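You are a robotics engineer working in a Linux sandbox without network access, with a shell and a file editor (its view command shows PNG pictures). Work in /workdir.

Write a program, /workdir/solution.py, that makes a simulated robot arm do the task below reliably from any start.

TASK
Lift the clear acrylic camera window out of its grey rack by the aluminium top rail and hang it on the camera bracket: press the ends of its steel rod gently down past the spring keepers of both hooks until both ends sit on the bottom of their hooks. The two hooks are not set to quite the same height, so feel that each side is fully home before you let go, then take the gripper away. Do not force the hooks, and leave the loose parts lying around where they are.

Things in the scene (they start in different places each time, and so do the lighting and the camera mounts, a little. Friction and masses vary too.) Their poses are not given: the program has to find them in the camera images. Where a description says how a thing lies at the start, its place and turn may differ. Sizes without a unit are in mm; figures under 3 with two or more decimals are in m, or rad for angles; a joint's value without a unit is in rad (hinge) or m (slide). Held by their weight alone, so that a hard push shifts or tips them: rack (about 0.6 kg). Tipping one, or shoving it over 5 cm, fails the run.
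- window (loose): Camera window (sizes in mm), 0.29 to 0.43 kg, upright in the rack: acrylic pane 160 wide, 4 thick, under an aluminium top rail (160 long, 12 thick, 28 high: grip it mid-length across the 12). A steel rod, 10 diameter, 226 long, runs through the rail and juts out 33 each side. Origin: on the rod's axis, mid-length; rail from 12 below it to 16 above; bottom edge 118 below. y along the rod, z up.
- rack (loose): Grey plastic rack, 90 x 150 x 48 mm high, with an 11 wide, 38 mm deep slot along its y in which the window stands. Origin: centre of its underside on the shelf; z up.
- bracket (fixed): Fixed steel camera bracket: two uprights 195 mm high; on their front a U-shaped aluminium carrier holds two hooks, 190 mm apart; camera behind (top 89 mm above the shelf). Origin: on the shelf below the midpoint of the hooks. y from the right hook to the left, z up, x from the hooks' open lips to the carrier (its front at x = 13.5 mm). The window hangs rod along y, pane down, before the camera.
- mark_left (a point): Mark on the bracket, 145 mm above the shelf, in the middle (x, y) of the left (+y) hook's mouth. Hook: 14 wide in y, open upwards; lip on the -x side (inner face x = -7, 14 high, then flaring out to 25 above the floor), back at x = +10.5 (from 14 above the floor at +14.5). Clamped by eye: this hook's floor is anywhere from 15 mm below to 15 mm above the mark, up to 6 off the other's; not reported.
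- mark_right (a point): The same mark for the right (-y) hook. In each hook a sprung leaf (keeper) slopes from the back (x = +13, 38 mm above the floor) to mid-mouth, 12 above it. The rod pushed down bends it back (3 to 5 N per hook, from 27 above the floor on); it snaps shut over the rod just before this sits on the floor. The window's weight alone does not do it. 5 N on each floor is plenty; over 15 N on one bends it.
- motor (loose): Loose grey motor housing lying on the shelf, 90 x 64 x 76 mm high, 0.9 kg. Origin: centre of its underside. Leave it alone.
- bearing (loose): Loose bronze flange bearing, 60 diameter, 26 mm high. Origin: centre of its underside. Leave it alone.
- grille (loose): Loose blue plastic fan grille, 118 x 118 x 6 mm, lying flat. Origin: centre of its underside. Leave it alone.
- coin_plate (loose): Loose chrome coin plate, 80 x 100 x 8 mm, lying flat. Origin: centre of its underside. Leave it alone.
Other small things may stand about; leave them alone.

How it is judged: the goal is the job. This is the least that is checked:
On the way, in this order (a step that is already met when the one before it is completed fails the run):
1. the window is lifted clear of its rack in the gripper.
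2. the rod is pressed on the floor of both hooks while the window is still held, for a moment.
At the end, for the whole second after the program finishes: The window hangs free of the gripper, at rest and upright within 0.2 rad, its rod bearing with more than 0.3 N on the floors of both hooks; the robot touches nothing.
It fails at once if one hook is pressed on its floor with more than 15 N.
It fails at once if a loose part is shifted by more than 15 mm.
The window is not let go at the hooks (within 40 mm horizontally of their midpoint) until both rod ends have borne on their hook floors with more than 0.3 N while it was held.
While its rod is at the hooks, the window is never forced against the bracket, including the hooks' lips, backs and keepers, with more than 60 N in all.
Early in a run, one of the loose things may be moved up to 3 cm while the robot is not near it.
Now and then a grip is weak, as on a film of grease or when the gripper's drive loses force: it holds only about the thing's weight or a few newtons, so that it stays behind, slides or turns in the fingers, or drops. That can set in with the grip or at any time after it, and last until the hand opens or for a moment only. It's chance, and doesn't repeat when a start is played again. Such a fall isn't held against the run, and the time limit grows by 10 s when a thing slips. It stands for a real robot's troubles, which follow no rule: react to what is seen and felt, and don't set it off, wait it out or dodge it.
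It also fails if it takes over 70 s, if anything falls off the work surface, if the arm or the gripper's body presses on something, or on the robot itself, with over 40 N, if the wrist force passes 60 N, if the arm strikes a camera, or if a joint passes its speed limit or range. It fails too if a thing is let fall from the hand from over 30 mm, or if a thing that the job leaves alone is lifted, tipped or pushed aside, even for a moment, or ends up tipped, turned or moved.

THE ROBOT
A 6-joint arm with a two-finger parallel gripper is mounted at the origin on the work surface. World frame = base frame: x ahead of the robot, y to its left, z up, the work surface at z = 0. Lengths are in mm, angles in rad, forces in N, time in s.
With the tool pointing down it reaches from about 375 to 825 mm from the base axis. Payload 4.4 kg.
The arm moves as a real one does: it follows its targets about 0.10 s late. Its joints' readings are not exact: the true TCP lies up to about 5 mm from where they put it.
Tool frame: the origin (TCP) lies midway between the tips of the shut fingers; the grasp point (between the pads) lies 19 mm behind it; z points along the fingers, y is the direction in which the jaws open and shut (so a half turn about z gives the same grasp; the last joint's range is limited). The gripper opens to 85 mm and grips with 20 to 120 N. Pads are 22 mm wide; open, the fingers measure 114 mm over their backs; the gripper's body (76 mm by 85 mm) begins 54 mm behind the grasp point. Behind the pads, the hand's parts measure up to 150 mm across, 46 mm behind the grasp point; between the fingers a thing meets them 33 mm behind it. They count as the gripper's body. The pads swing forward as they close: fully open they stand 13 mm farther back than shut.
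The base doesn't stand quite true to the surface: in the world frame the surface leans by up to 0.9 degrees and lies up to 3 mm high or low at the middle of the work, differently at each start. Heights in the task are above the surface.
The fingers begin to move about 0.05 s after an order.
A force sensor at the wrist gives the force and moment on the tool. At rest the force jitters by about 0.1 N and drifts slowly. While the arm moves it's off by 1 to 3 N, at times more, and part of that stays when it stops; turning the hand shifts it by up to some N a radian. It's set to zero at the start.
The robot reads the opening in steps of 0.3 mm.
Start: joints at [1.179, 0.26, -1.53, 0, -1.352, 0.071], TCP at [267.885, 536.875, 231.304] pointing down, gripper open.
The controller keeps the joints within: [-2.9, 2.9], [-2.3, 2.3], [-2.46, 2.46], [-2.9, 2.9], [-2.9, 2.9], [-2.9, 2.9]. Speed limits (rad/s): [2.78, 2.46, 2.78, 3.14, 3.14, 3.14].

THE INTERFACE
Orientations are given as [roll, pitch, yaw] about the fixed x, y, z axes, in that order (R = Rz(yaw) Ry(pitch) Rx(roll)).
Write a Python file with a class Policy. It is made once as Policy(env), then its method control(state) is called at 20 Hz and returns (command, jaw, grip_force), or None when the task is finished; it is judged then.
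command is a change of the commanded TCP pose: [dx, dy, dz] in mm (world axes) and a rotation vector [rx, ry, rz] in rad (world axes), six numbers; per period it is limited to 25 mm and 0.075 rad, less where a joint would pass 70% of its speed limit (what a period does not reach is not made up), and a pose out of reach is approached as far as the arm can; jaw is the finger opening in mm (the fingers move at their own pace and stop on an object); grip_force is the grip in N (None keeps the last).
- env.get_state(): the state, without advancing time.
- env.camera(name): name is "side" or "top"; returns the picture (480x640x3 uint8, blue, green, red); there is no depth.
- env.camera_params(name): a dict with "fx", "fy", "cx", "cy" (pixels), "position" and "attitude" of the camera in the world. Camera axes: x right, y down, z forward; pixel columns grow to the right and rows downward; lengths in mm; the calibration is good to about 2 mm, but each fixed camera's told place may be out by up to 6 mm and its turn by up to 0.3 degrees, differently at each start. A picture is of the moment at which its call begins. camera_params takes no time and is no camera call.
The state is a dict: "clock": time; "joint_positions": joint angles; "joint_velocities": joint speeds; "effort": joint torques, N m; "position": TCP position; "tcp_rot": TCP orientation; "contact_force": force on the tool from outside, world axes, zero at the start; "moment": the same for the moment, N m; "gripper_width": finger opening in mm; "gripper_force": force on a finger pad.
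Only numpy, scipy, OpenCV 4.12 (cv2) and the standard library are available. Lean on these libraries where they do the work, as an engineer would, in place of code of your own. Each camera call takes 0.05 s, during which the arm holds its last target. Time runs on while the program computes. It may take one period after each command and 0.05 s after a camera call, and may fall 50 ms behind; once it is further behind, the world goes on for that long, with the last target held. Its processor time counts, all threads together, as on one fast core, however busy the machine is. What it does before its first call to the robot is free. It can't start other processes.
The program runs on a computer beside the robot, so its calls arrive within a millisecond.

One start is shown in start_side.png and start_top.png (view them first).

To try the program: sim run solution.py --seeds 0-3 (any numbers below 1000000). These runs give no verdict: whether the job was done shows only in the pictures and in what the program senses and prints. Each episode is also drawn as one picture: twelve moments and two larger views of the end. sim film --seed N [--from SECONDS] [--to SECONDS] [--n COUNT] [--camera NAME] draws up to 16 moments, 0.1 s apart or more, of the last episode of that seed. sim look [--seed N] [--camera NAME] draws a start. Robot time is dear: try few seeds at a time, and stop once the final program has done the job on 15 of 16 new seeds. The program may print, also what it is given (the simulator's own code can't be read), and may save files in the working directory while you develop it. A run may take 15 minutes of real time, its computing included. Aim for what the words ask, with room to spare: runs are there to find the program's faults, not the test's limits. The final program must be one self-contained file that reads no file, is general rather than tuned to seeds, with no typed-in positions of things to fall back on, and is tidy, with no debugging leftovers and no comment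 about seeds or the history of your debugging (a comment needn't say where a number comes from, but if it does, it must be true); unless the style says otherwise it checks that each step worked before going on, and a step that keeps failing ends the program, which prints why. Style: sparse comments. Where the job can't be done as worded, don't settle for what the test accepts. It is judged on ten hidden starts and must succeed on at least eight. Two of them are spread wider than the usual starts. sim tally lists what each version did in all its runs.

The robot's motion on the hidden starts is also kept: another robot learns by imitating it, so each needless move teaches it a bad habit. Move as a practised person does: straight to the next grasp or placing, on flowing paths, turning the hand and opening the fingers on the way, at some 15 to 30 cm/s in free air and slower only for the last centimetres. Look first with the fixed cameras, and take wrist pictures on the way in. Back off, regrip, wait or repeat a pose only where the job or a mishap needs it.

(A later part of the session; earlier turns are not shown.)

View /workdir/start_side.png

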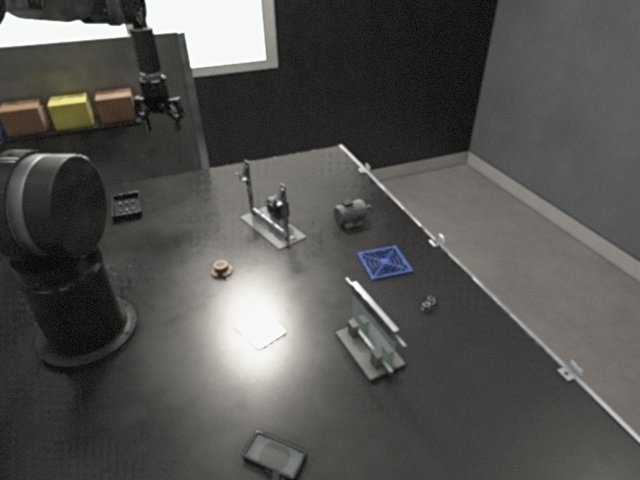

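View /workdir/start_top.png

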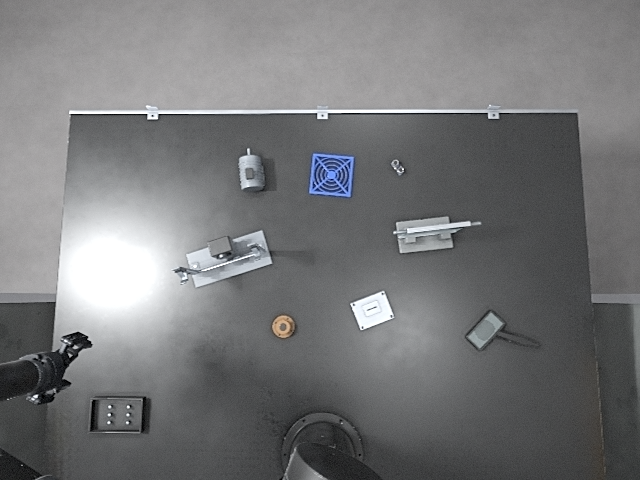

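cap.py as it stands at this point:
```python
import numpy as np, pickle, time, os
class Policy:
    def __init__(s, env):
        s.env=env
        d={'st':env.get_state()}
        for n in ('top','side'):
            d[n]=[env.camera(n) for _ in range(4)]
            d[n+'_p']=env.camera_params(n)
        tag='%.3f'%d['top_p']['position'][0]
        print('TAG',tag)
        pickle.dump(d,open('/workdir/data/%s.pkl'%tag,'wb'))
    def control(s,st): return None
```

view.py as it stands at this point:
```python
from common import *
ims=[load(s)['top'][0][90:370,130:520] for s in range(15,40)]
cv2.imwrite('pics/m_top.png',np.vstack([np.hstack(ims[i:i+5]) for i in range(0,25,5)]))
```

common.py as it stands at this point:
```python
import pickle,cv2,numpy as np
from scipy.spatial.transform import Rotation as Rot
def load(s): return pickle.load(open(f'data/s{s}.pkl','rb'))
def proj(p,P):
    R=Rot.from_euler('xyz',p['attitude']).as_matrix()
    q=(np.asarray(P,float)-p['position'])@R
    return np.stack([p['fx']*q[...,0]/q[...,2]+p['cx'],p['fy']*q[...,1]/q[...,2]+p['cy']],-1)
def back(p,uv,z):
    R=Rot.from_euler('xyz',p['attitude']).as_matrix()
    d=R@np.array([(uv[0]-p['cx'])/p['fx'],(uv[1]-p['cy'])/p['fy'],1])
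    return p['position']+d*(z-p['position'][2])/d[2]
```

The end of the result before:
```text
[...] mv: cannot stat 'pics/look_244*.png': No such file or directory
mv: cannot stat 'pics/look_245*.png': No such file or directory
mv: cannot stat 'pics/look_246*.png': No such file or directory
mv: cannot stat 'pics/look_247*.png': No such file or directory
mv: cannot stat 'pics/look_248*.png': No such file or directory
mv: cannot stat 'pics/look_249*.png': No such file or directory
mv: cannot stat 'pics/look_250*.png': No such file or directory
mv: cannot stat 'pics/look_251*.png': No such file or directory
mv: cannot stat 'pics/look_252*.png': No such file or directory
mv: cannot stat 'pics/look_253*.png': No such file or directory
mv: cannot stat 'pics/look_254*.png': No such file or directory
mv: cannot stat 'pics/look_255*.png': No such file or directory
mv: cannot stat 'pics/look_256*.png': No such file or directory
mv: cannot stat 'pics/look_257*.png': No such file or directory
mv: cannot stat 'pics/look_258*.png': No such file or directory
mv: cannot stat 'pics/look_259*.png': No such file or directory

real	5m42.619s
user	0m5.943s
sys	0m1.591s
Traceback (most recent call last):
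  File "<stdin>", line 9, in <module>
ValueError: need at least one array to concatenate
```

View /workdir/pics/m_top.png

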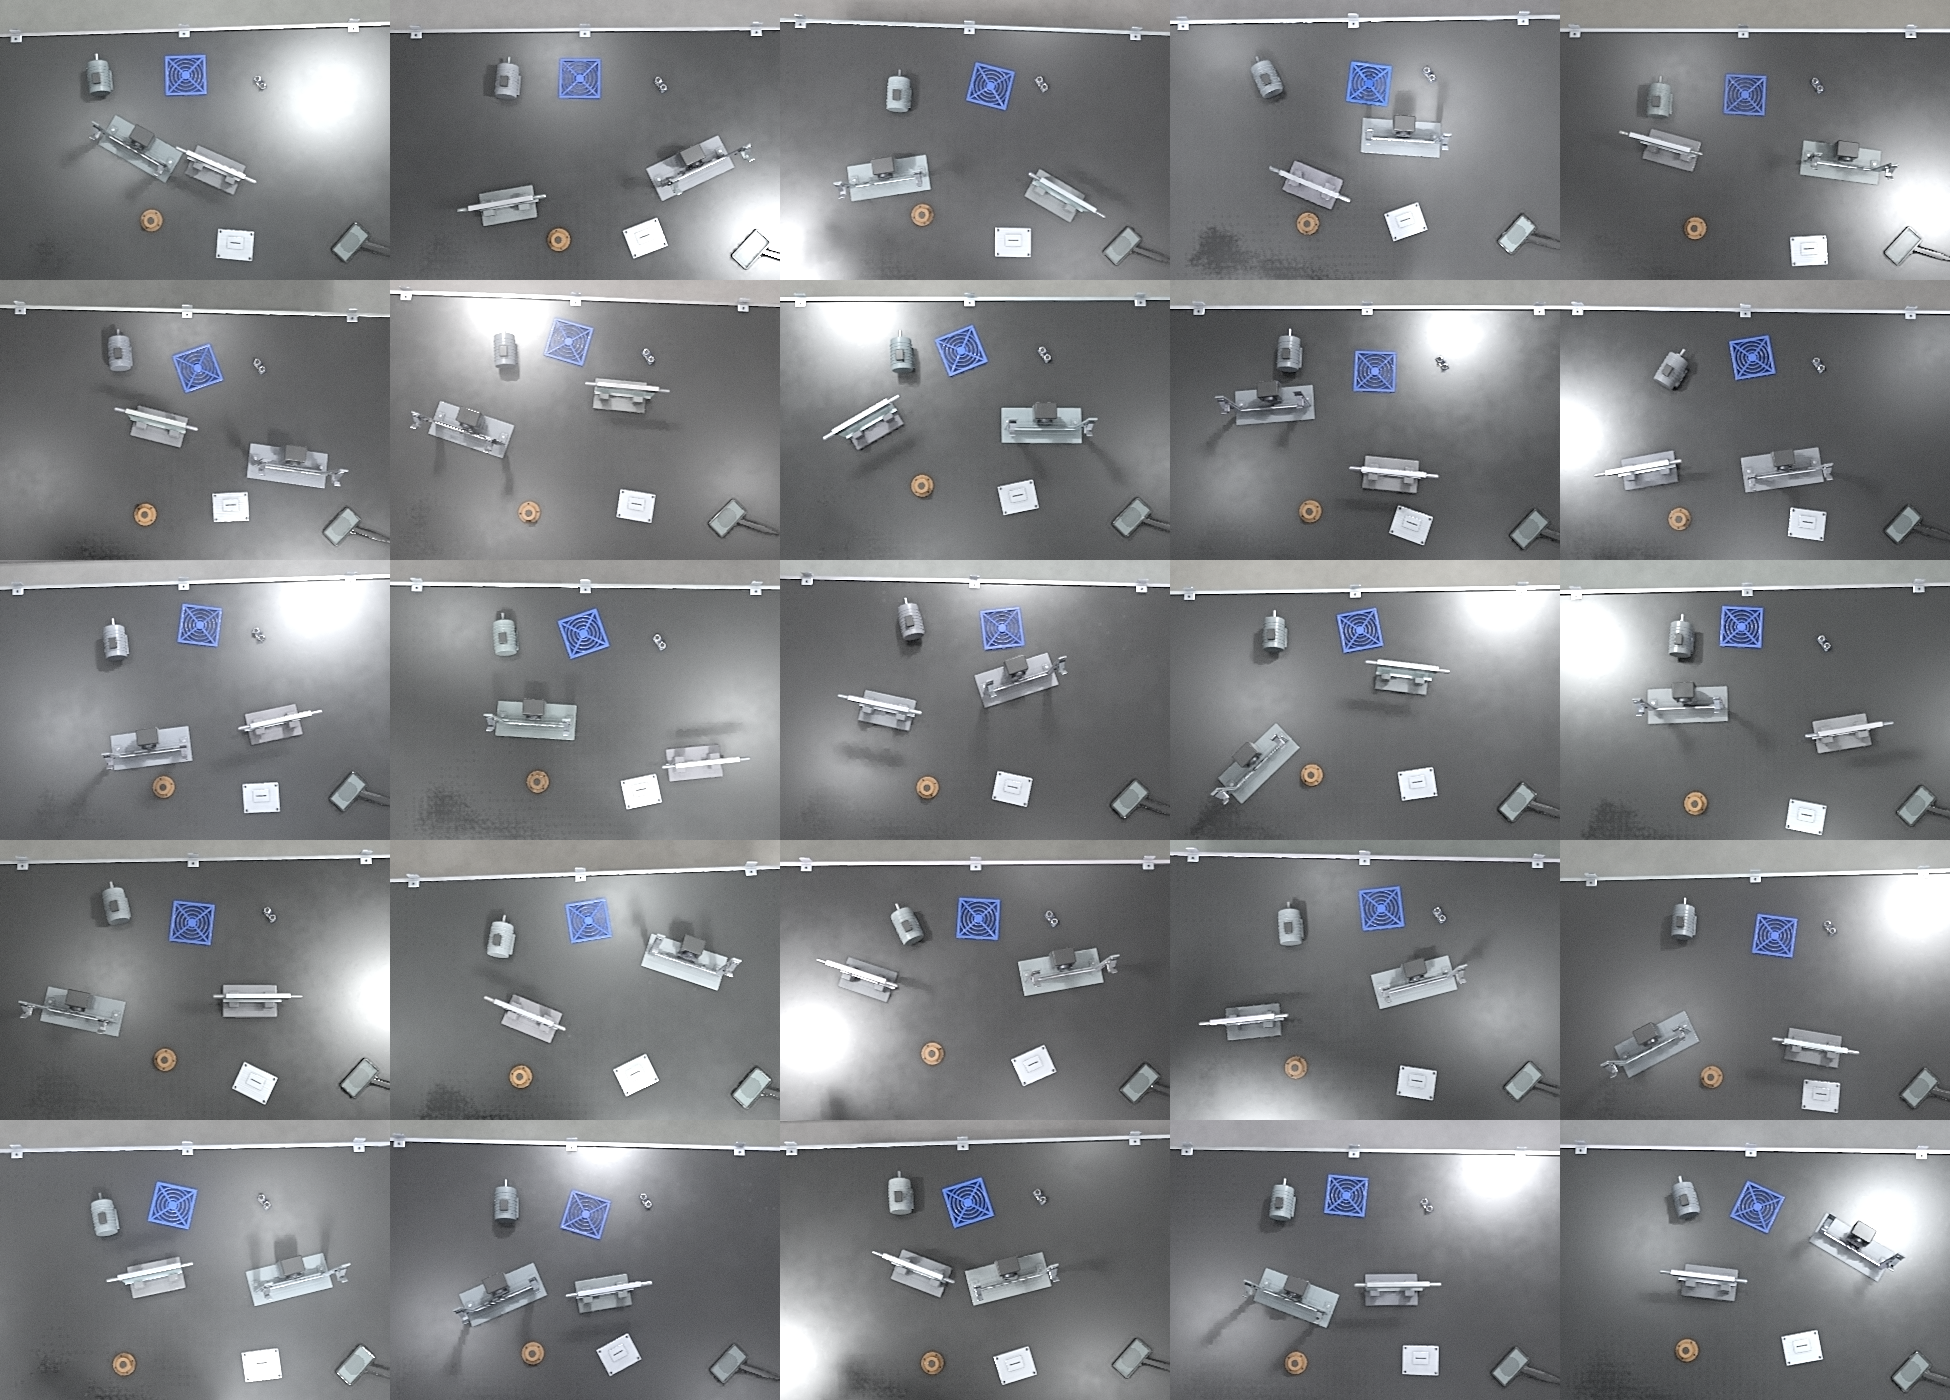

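```bash
cd /workdir; ls pics | grep -c look_; for s in $(seq 100 259); do mv pics/look_$((s-98)).png looks/$s.png; done 2>&1 | head -3; python3 - <<'E'
import cv2,numpy as np,glob
r=[]
for f in glob.glob('looks/*.png'):
    im=cv2.imread(f);g=cv2.morphologyEx((im.min(2)>215).astype(np.uint8),cv2.MORPH_OPEN,np.ones((9,9)))
    r.append((int(g[185:285,190:460].sum()),f))
r.sort(reverse=True);print(len(r),r[:20]);ims=[]
for _,f in r[:16]:
    im=cv2.imread(f)[100:360,130:520].copy();cv2.putText(im,f[6:-4],(5,250),0,.7,(0,0,255),2);ims.append(im)
cv2.imwrite('pics/m_top.png',np.vstack([np.hstack(ims[i:i+4]) for i in range(0,16,4)]))
E
```

View /workdir/pics/m_top.png

```text
161
mv: cannot stat 'pics/look_2.png': No such file or directory
159 [(2967, 'looks/103.png'), (2513, 'looks/111.png'), (2015, 'looks/257.png'), (1756, 'looks/150.png'), (1486, 'looks/200.png'), (1315, 'looks/229.png'), (1142, 'looks/148.png'), (1119, 'looks/243.png'), (1113, 'looks/171.png'), (904, 'looks/133.png'), (882, 'looks/255.png'), (876, 'looks/254.png'), (658, 'looks/149.png'), (595, 'looks/175.png'), (568, 'looks/164.png'), (483, 'looks/183.png'), (475, 'looks/196.png'), (431, 'looks/258.png'), (385, 'looks/216.png'), (350, 'looks/135.png')]
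```

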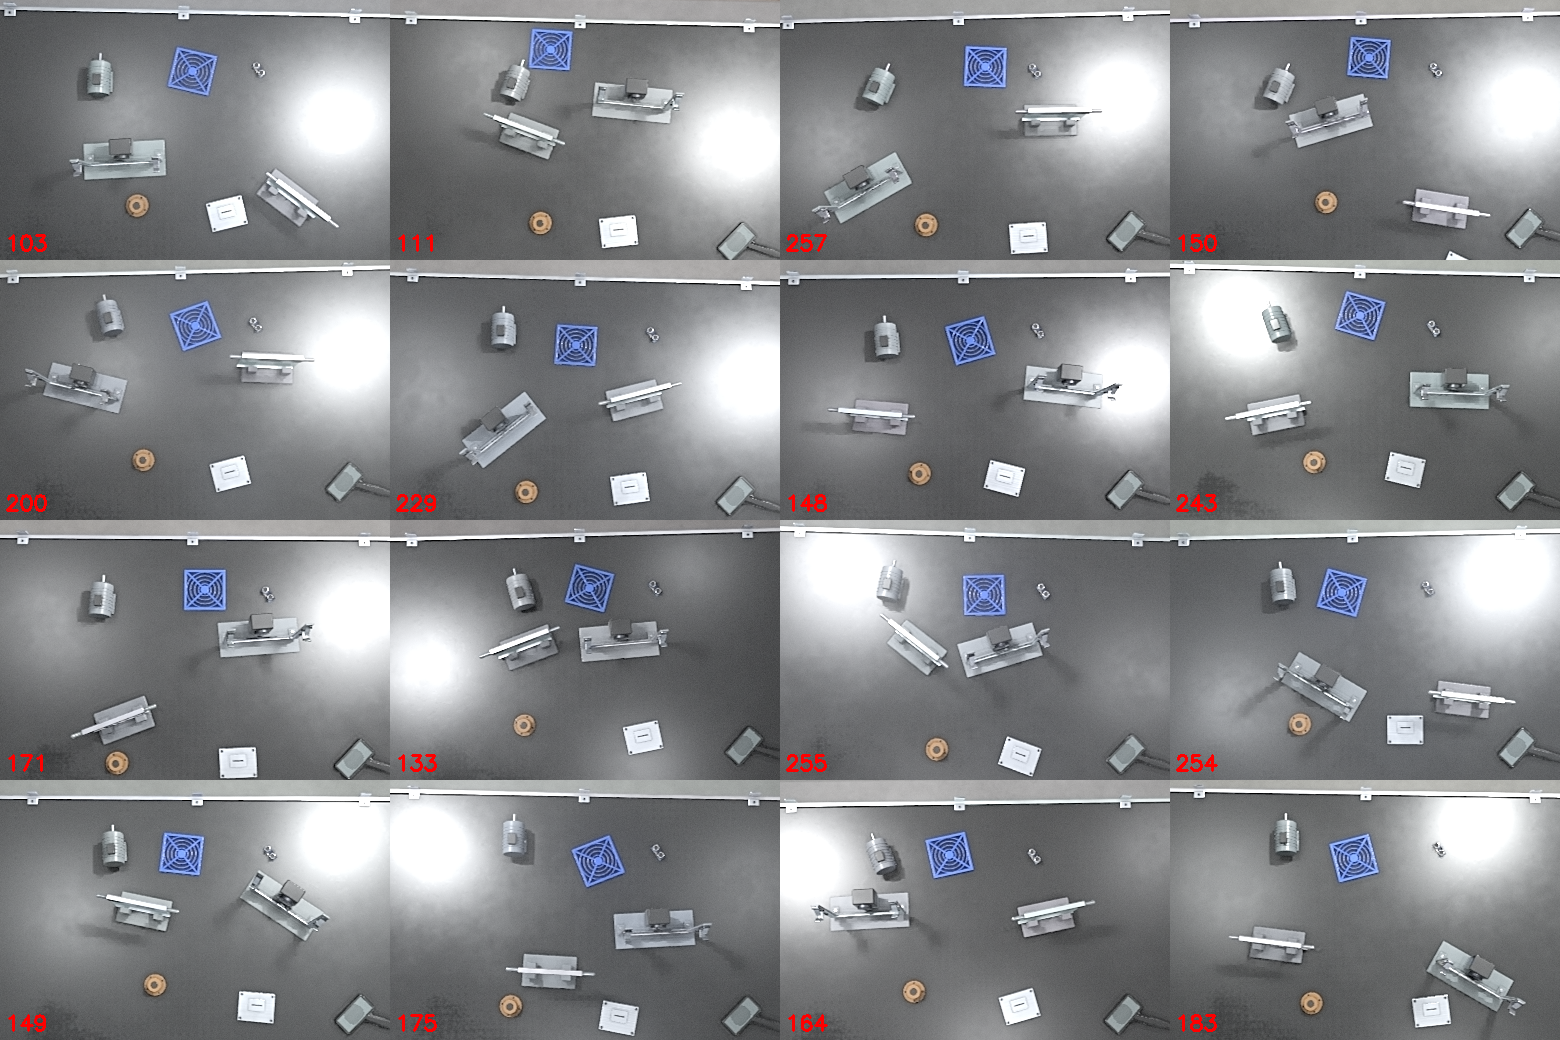

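```bash
cd /workdir; ls pics; sim look --seed 147 --camera top; python3 - <<'E'
import cv2,glob,os,numpy as np
f=max(glob.glob('pics/look_*'),key=os.path.getmtime);a=cv2.imread(f).astype(int)
for s in range(140,156): print(s,abs(a-cv2.imread(f'looks/{s}.png')).mean().round(1),end='; ')
E
```

```text
avg.png
e.png
film_46_0.png
film_46_1.png
look_1.png
look_162.png
m_side.png
m_top.png
z_b.png
z_w.png
picture: /workdir/pics/look_163.png
140 44.4; 141 30.0; 142 36.6; 143 33.8; 144 26.1; 145 41.3; 146 34.0; 147 46.4; 148 0.0; 149 26.9; 150 19.9; 151 29.3; 152 52.6; 153 26.5; 154 35.9; 155 34.4;
```

```bash
cd /workdir; sim run cap.py --seeds 256,147,254,163,199,170,102 > cap.log; python3 - <<'E'
import re,os
t=open('cap.log').read()
for s,tag in re.findall(r'seed (\d+):.*?TAG (\S+)',t,re.S): os.rename(f'data/{tag}.pkl',f'data/s{s}.pkl')
E
cat > vision.py <<'E'
"""Take the camera window from its rack and hang it in the bracket's hooks. Units: mm, rad, N, s."""
import cv2
import numpy as np
from scipy import fft
from scipy.interpolate import BSpline
from scipy.optimize import least_squares
from scipy.spatial.transform import Rotation

cv2.setNumThreads(1)

UP = np.array([0.0, 0.0, 1.0])
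ROD_IN_RACK = 128.0


def turn(yaw, roll=0.0):
    return Rotation.from_euler("xyz", [roll, 0.0, yaw])


def place(pose, points):
    """Points of a thing with the pose (x, y, z, yaw[, roll]) in the world."""
    return np.asarray(points, float) @ turn(*pose[3:]).as_matrix().T + pose[:3]


def edge(a, b, sign=0, spacing=4.0):
    """Rows of point, tangent, sign (1: brighter on its left, -1: darker, 0: either)."""
    a, b = np.array(a, float), np.array(b, float)
    length = np.linalg.norm(b - a)
    n = max(3, int(length / spacing))
    return np.array([[*(a + (b - a) * u), *((b - a) / length), sign] for u in np.linspace(0, 1, n + 2)[1:-1]])


def outline(corners, z, sign=0):
    return np.vstack([edge((*a, z), (*b, z), sign) for a, b in zip(corners, corners[1:])])


def rectangle(x0, x1, y, z, sign=0):
    return outline([(x0, -y), (x1, -y), (x1, y), (x0, y), (x0, -y)], z, sign)


BRACKET = np.vstack([outline([(80, 35), (80, 113), (-20, 113), (-20, -113), (80, -113), (80, -35)], 5),
                     outline([(38, -28), (77, -28), (77, 28), (38, 28)], 89)])
WINDOW = np.vstack([rectangle(-6, 6, 80, 16, 1),
                    outline([(4.5, 84), (4.5, 113), (-4.5, 113), (-4.5, 84)], 2, 1),
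                    outline([(-4.5, -84), (-4.5, -113), (4.5, -113), (4.5, -84)], 2, 1)])
RACK = rectangle(-45, 45, 75, -118)


class View:
    def __init__(self, picture, params):
        self.grey = picture.astype(np.float32).mean(axis=2)
        self.origin = np.array(params["position"], float)
        self.axes = Rotation.from_euler("xyz", params["attitude"]).as_matrix()
        self.focal = np.array([params["fx"], params["fy"]])
        self.centre = np.array([params["cx"], params["cy"]])

    def project(self, points):
        q = (points - self.origin) @ self.axes
        return q[..., :2] / q[..., 2:] * self.focal + self.centre

    def sample(self, pixels):
        return cv2.remap(self.grey, pixels.astype(np.float32), None, cv2.INTER_CUBIC, borderMode=cv2.BORDER_REPLICATE)

    def contrast(self, model, pose, offsets):
        """Pixels and normals of the model's edges, and the picture's slope at offsets along these normals."""
        pixels = self.project(place(pose, model[:, :3]))
        along = self.project(place(pose, model[:, :3] + model[:, 3:6])) - pixels
        normals = along[:, ::-1] * [1, -1] / np.linalg.norm(along, axis=1, keepdims=True)
        line = pixels[:, None] + offsets[:, None] * normals[:, None]
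        slope = self.sample(line + 0.6 * normals[:, None]) - self.sample(line - 0.6 * normals[:, None])
        return pixels, normals, np.where(model[:, 6:] == 0, abs(slope), slope * model[:, 6:])

    def fit(self, model, pose):
        """Refine x, y and yaw; also returns the share of the model that lies on an edge in the picture."""
        pose = np.array(pose, float)
        for reach in (2.5, 1.5, 1.0):
            offsets = np.linspace(-reach, reach, 31)
            pixels, normals, slope = self.contrast(model, pose, offsets)
            peak = slope.argmax(axis=1)
            found = pixels + offsets[peak, None] * normals
            weight = np.clip(slope.max(axis=1) / 25, 0, 1) * (peak > 0) * (peak < 30)

            def misses(v):
                moved = self.project(place([v[0], v[1], pose[2], v[2]], model[:, :3]))
                return ((moved - found) * normals).sum(axis=1)

            pose[[0, 1, 3]] = least_squares(lambda v: weight * misses(v), pose[[0, 1, 3]], loss="cauchy",
                                            f_scale=0.4, x_scale=[1, 1, 0.01], max_nfev=8, ftol=1e-3).x
        return pose, np.mean((weight > 0.25) & (abs(misses(pose[[0, 1, 3]])) < 0.7))


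class Finder:
    """Searches the arm's reach for a model of level edges, by correlating edge directions at each height."""
    CELL = 3.5
    SHAPE = (216, 360)
    YAWS = np.radians(np.arange(-90, 90, 3.0))

    def __init__(self, model, height):
        self.height = height
        self.grid = np.moveaxis(np.indices(self.SHAPE), 0, -1) * self.CELL + [190, -630]
        self.layers = []
        for z, signed in {(row[2], row[6] != 0) for row in model}:
            rows = model[(model[:, 2] == z) & ((model[:, 6] != 0) == signed)]
            kernels = np.zeros((len(self.YAWS), *self.SHAPE), np.complex64)
            for kernel, spin in zip(kernels, np.exp(1j * self.YAWS)):
                cells = np.rint((rows[:, 0] + 1j * rows[:, 1]) * spin / self.CELL)
                normals = 1j * (rows[:, 3] + 1j * rows[:, 4]) * spin
                np.add.at(kernel, (cells.real.astype(int), cells.imag.astype(int)),
                          normals * rows[:, 6] if signed else normals ** 2)
            self.layers.append((z + height, signed, fft.fft2(kernels).conj() / len(model)))

    def find(self, view):
        spectrum = 0
        for z, signed, kernels in self.layers:
            plan = view.sample(view.project(np.dstack([self.grid, np.full(self.SHAPE, z)])))
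            gx, gy = np.gradient(cv2.GaussianBlur(plan, (0, 0), 0.7))
            size = np.hypot(gx, gy) + 1e-6
            direction = (gx + 1j * gy) / size
            spectrum = spectrum + kernels * fft.fft2((direction if signed else direction ** 2) * size / (size + 5))
        reachable = abs(np.linalg.norm(self.grid, axis=2) - 580) < 250
        score = fft.ifft2(spectrum).real * reachable
        k, i, j = np.unravel_index(score.argmax(), score.shape)
        return np.array([*self.grid[i, j], self.height, self.YAWS[k]])
E
cat > tv.py <<'E'
from vision import *
from common import load
import time,glob,pickle
np.set_printoptions(precision=2,suppress=True,linewidth=190)
FB=Finder(BRACKET,0);FW=Finder(np.vstack([WINDOW,RACK]),128);out={};ims=[]
for s in list(range(40))+[256,147,254,163,199,170,102]:
    d=load(s);T=View(d['top'][0],d['top_p']);S=View(d['side'][0],d['side_p']);t=time.time()
    b,qb=T.fit(BRACKET,FB.find(T));w0=FW.find(T);w,qw=T.fit(WINDOW,w0);t=time.time()-t;r,qr=T.fit(RACK,w0)
    bs,qs=max((S.fit(BRACKET[BRACKET[:,2]==5],b+[x,y,0,0]) for x in(-7,0,7) for y in(-10,0,10)),key=lambda r:r[1])
    ws,qws=max((S.fit(np.vstack([RACK,WINDOW]),w+[x,y,0,0]) for x in(-7,0,7) for y in(-10,0,10)),key=lambda r:r[1])
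    f=lambda a,b:np.r_[turn(b[3]).inv().apply((a-b)[:3])[:2],np.degrees(a[3]-b[3])].round(1)
    print(s,b[[0,1,3]],w[[0,1,3]],np.array([qb,qw,qr,qs,qws,t]),f(r,w),f(bs,b),f(ws,w));out[s]=(b,w)
pickle.dump(out,open('poses2.pkl','wb'))
E
python3 tv.py
```

```text
0 [664.58 150.88   0.1 ] [ 574.58 -240.21   -0.42] [0.94 0.88 0.85 0.72 0.66 0.26] [-1.4 -4.3 -0.2] [-7.3 -3.6  0.2] [ -3.3 -11.7  -0.1]
1 [ 613.5  -159.91   -0.01] [595.25 221.03   0.06] [0.91 0.91 0.95 0.9  0.63 0.17] [-2.  -4.5  0. ] [  0.8 -13.4   0.2] [ -0.8 -21.1   0. ]
2 [596.05 169.73  -0.33] [ 538.31 -123.41   -0.1 ] [0.98 0.96 0.91 0.6  0.38 0.19] [0.1 0.6 0. ] [2.6 6.3 0.2] [-0.8  1.8  0.5]
3 [ 471.76 -160.85    0.2 ] [526.17 226.71   0.36] [0.91 0.88 0.94 0.75 0.68 0.18] [ 1.2  0.8 -0.3] [ 1.8 -4.2  0.3] [ 1.1 -4.5  0.5]
4 [514.28 117.38  -0.54] [ 647.88 -255.96   -0.36] [0.95 0.86 0.8  0.74 0.63 0.18] [-2.1 -8.8  0.3] [ 1.  -4.3 -0.5] [  1.5 -13.    0. ]
5 [ 637.59 -174.54   -0.24] [558.23 123.23  -0.43] [0.87 0.92 0.94 0.77 0.73 0.17] [-1.2 -1.7 -0.1] [ 0.3 -9.8  0.4] [-4.3 -1.4  0.2]
6 [482.01 130.91   0.07] [ 628.29 -133.21    0.41] [0.93 0.9  0.95 0.75 0.53 0.18] [-1.7 10.4 -0.3] [ 3.1  8.9 -0. ] [ 1.4  7.8 -1. ]
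7 [ 605.79 -267.16    0.11] [512.29 290.52   0.08] [0.94 0.93 0.89 0.94 0.79 0.18] [ 1.1  4.  -0.3] [-3.   3.9  0.1] [-0.2  8.9  0.1]
8 [575.16 243.49  -0.14] [ 633.09 -266.59   -0.  ] [0.91 0.95 0.89 0.79 0.67 0.18] [-1.3  4.9 -0.2] [-1.1 -9.1  0.4] [-0.9 -0.7  0.1]
9 [ 641.54 -234.63   -0.03] [632.1  118.09   0.33] [0.91 0.93 0.9  0.93 0.75 0.18] [-1.6  0.3 -0.4] [-11.9  -2.2   0.2] [-16.6   0.   -0.1]
10 [522.79 159.3    0.24] [ 649.67 -239.31   -0.51] [0.93 0.88 0.87 0.73 0.68 0.18] [-1.6 -5.6 -0.1] [5.  6.9 0.4] [ 0.1 -1.2 -0.1]
11 [541.62 190.04  -0.7 ] [ 448.2 -201.1    0. ] [0.94 0.93 0.96 0.81 0.84 0.17] [ 0.7  2.6 -0.1] [3.9 2.2 0.4] [8.  2.  0.1]
12 [ 561.   -145.91    0.  ] [435.99 239.5    0.32] [0.97 0.87 0.92 0.74 0.84 0.18] [ 0.6  8.6 -0.2] [-3.3 -2.5  0.2] [-6.7 -0.2  0.4]
13 [ 637.56 -166.52    0.08] [404.64 242.82   0.18] [0.9  0.82 0.78 0.92 0.62 0.18] [-0.4  5.3 -0.4] [-10.   -8.1  -0.2] [-9.7  2.   0.5]
14 [ 520.92 -163.66    0.32] [468.21 281.47   0.54] [0.99 0.85 0.94 0.78 0.82 0.18] [ 0.  -6.6 -0.2] [-5.5 -7.6  0.3] [-10.9 -20.2   0.2]
15 [577.47 149.68  -0.54] [538.07 -74.95  -0.43] [0.82 0.91 0.92 0.76 0.84 0.22] [-1.1 -4.7 -0.4] [ 1.6 -6.1 -0.2] [  1.1 -13.7  -0.5]
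16 [ 512.12 -311.28    0.43] [437.1  204.32   0.17] [0.96 0.89 0.92 0.67 0.76 0.17] [-1.   4.3 -0.2] [ 7.4 -0.4  0.2] [ 6.1 -0.   0.1]
17 [459.26 215.61   0.18] [ 450.62 -255.27   -0.5 ] [0.98 0.82 0.95 0.69 0.58 0.17] [-1.3  3.9 -0.3] [ 5.2 -4.3 -0. ] [ 8.2 -2.1 -0.2]
18 [ 572.68 -126.44   -0.09] [469.63 119.82  -0.41] [0.88 0.95 0.94 0.74 0.72 0.16] [1.2 4.5 0. ] [-1.3  5.6  0.1] [-3.2  7.   0.2]
19 [ 533.74 -269.84   -0.13] [597.65 216.84  -0.26] [0.71 0.81 0.92 0.73 0.78 0.19] [ 0.5 -7.8 -0.1] [-3.3 -8.  -0.5] [ -0.4 -15.8   0.2]
20 [ 463.12 -298.51   -0.12] [598.91  75.72  -0.22] [0.95 0.93 0.93 0.81 0.76 0.19] [ 0.7 -4.4 -0.1] [-1.3  4.   0.2] [-0.5 -9.9  0.1]
21 [534.01 304.61  -0.29] [ 674.82 -136.36   -0.06] [0.97 0.88 0.95 0.72 0.73 0.17] [-1.3  6.1 -0.4] [ -7.1 -18.4   0.6] [-11.7  -5.   -1. ]
22 [ 544.54 -205.19   -0.  ] [580.55 273.41   0.53] [0.94 0.95 0.92 0.82 0.68 0.18] [-1.8 -1.2  0.2] [3.  2.8 0.1] [ 1.8 -1.3 -0.1]
23 [632.79 255.83   0.09] [466.65 -74.28  -0.08] [0.88 0.79 0.93 0.88 0.72 0.19] [ 0.6  0.8 -0.5] [-9.8 -1.2  1. ] [-4.4  1.2  0.2]
24 [ 441.93 -104.94    0.14] [466.23 278.56   0.18] [0.9  0.82 0.92 0.49 0.55 0.19] [ 0.1 -3.7 -0.2] [  0.5 -13.1   0. ] [2.5 4.7 0.1]
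25 [425.88 101.01   0.1 ] [ 516.51 -240.74    0.19] [0.93 0.85 0.93 0.81 0.64 0.18] [-2.7 -5.5 -0.5] [ 8.9  6.6 -0.2] [ 6.8 -2.8 -1. ]
26 [516.49 138.4   -0.05] [ 433.99 -308.85    0.12] [0.9  0.85 0.82 0.85 0.55 0.19] [-1.5  0.8 -0.7] [ 3.1 -8.   0.6] [ 3.3 -6.1 -0.2]
27 [ 633.75 -140.31    0.33] [562.54 238.9   -0.18] [0.95 0.86 0.92 0.83 0.81 0.17] [ 1.3  1.9 -0.4] [-8.7  4.2 -0.5] [-6.4 -0.4 -0.2]
28 [415.65 262.05   0.77] [ 683.4  -133.06   -0.13] [0.88 0.9  0.89 0.83 0.66 0.18] [-0.1  4.2  0.2] [-4.  -5.8 -0.4] [-0.6 -1.9 -0.4]
29 [583.26 173.66   0.02] [ 526.06 -248.46    0.15] [0.78 0.79 0.94 0.84 0.36 0.19] [-0.4 -7.  -0.3] [-0.2 -0.  -0. ] [ 0.7 -1.6 -0.7]
30 [479.55 315.66  -0.21] [ 532.24 -160.98    0.  ] [0.84 0.85 0.94 0.66 0.73 0.17] [ 0.8  4.  -0.9] [ 3.  -2.4  0.3] [ 7.3  4.5 -0.4]
31 [ 656.32 -276.41   -0.36] [532.55 150.97  -0.4 ] [0.94 0.93 0.92 0.55 0.61 0.21] [ 1.6 -0.9 -0.1] [-10.7  -5.5   0.4] [ -8.1 -14.8   0.3]
32 [ 602.03 -236.64    0.18] [609.08 313.84  -0.31] [0.91 0.8  0.87 0.92 0.51 0.19] [-0.1  1.6 -0.1] [ 1.6 -1.1 -0. ] [ 0.7  3.  -1.1]
33 [ 561.12 -154.52    0.27] [471.84 295.64   0.12] [0.91 0.89 0.93 0.93 0.79 0.2 ] [-1.8  4.6 -0.3] [-4.6 -5.6 -0.1] [-3.5 -9.  -0.2]
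34 [425.02 269.81   0.47] [ 438.15 -153.6    -0.17] [0.93 0.77 0.97 0.78 0.68 0.18] [-0.1 -7.6 -0.5] [ 5.2 -3.7 -0.5] [ 2.6 -7.3 -0.5]
35 [ 531.87 -285.01    0.22] [572.01  99.11   0.19] [0.93 0.88 0.96 0.94 0.57 0.24] [-0.6 -4.7  0. ] [-8.6 -4.5 -0.2] [ -9.2 -14.1  -0. ]
36 [478.91 171.42   0.42] [ 516.54 -101.06    0.18] [0.9  0.89 0.93 0.76 0.61 0.2 ] [-2.1  3.6 -0.3] [4.3 5.8 0.3] [ 1.1 10.   0. ]
37 [ 526.22 -122.37    0.22] [573.56 120.84  -0.38] [0.91 0.76 0.95 0.84 0.68 0.2 ] [-0.1  7.3 -0.2] [-4.5  0.6  0.5] [-3.4  0.7 -0.5]
38 [486.55 170.18  -0.34] [ 539.86 -117.07    0.03] [0.96 0.91 0.92 0.73 0.81 0.2 ] [ 2.   6.1 -0.3] [-4.5 -0.5 -0.7] [-3.1  7.6 -0.3]
39 [ 640.88 -281.47   -0.54] [556.65 110.78  -0.1 ] [0.77 0.83 0.93 0.83 0.82 0.21] [ 1.2 -5.7  0.1] [3.1 2.2 0.3] [  7.4 -10.2  -0.2]
256 [436.45 247.27   0.5 ] [ 638.94 -255.37    0.  ] [0.88 0.78 0.81 0.61 0.64 0.19] [ 1.1 -0.6 -0.2] [-4.7  2.9 -0.7] [-6.7 -5.3 -1.9]
147 [ 587.44 -286.34   -0.12] [533.43 239.89  -0.1 ] [0.89 0.77 0.81 0.59 0.68 0.18] [ 1.  -2.9 -0.2] [-5.9  8.8 -0.3] [4.3 6.5 0.1]
254 [ 589.64 -106.18    0.32] [615.15 136.89  -0.64] [0.92 0.8  0.93 0.85 0.68 0.19] [ 0.5  4.6 -0. ] [-2.6 12.8  0.4] [-10.7   8.1   0.1]
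163 [601.74 266.55   0.03] [ 606.91 -237.13    0.19] [0.75 0.89 0.96 0.87 0.44 0.2 ] [-1.8 -2.7 -0. ] [-4.6  4.4  0.3] [-8.8  1.9  0. ]
199 [586.68 291.07  -0.27] [ 660.25 -235.42   -0.05] [0.82 0.68 0.49 0.69 0.49 0.2 ] [ 1.4 -1.4 -0.2] [-7.6  2.6  0.2] [ 1.7 11.5 -1. ]
170 [ 628.02 -187.87    0.09] [418.05 196.4    0.37] [0.91 0.87 0.97 0.74 0.61 0.2 ] [-0.9 -7.4 -0.2] [0.6 0.  0.1] [ 3.8 -4.3 -0.5]
102 [498.92 159.66   0.07] [ 433.32 -288.67   -0.64] [0.9  0.73 0.87 0.74 0.54 0.19] [-0.8 -4.6 -0.2] [-13.4 -17.9   0.1] [ 1.5 -7.2  0.1]
```

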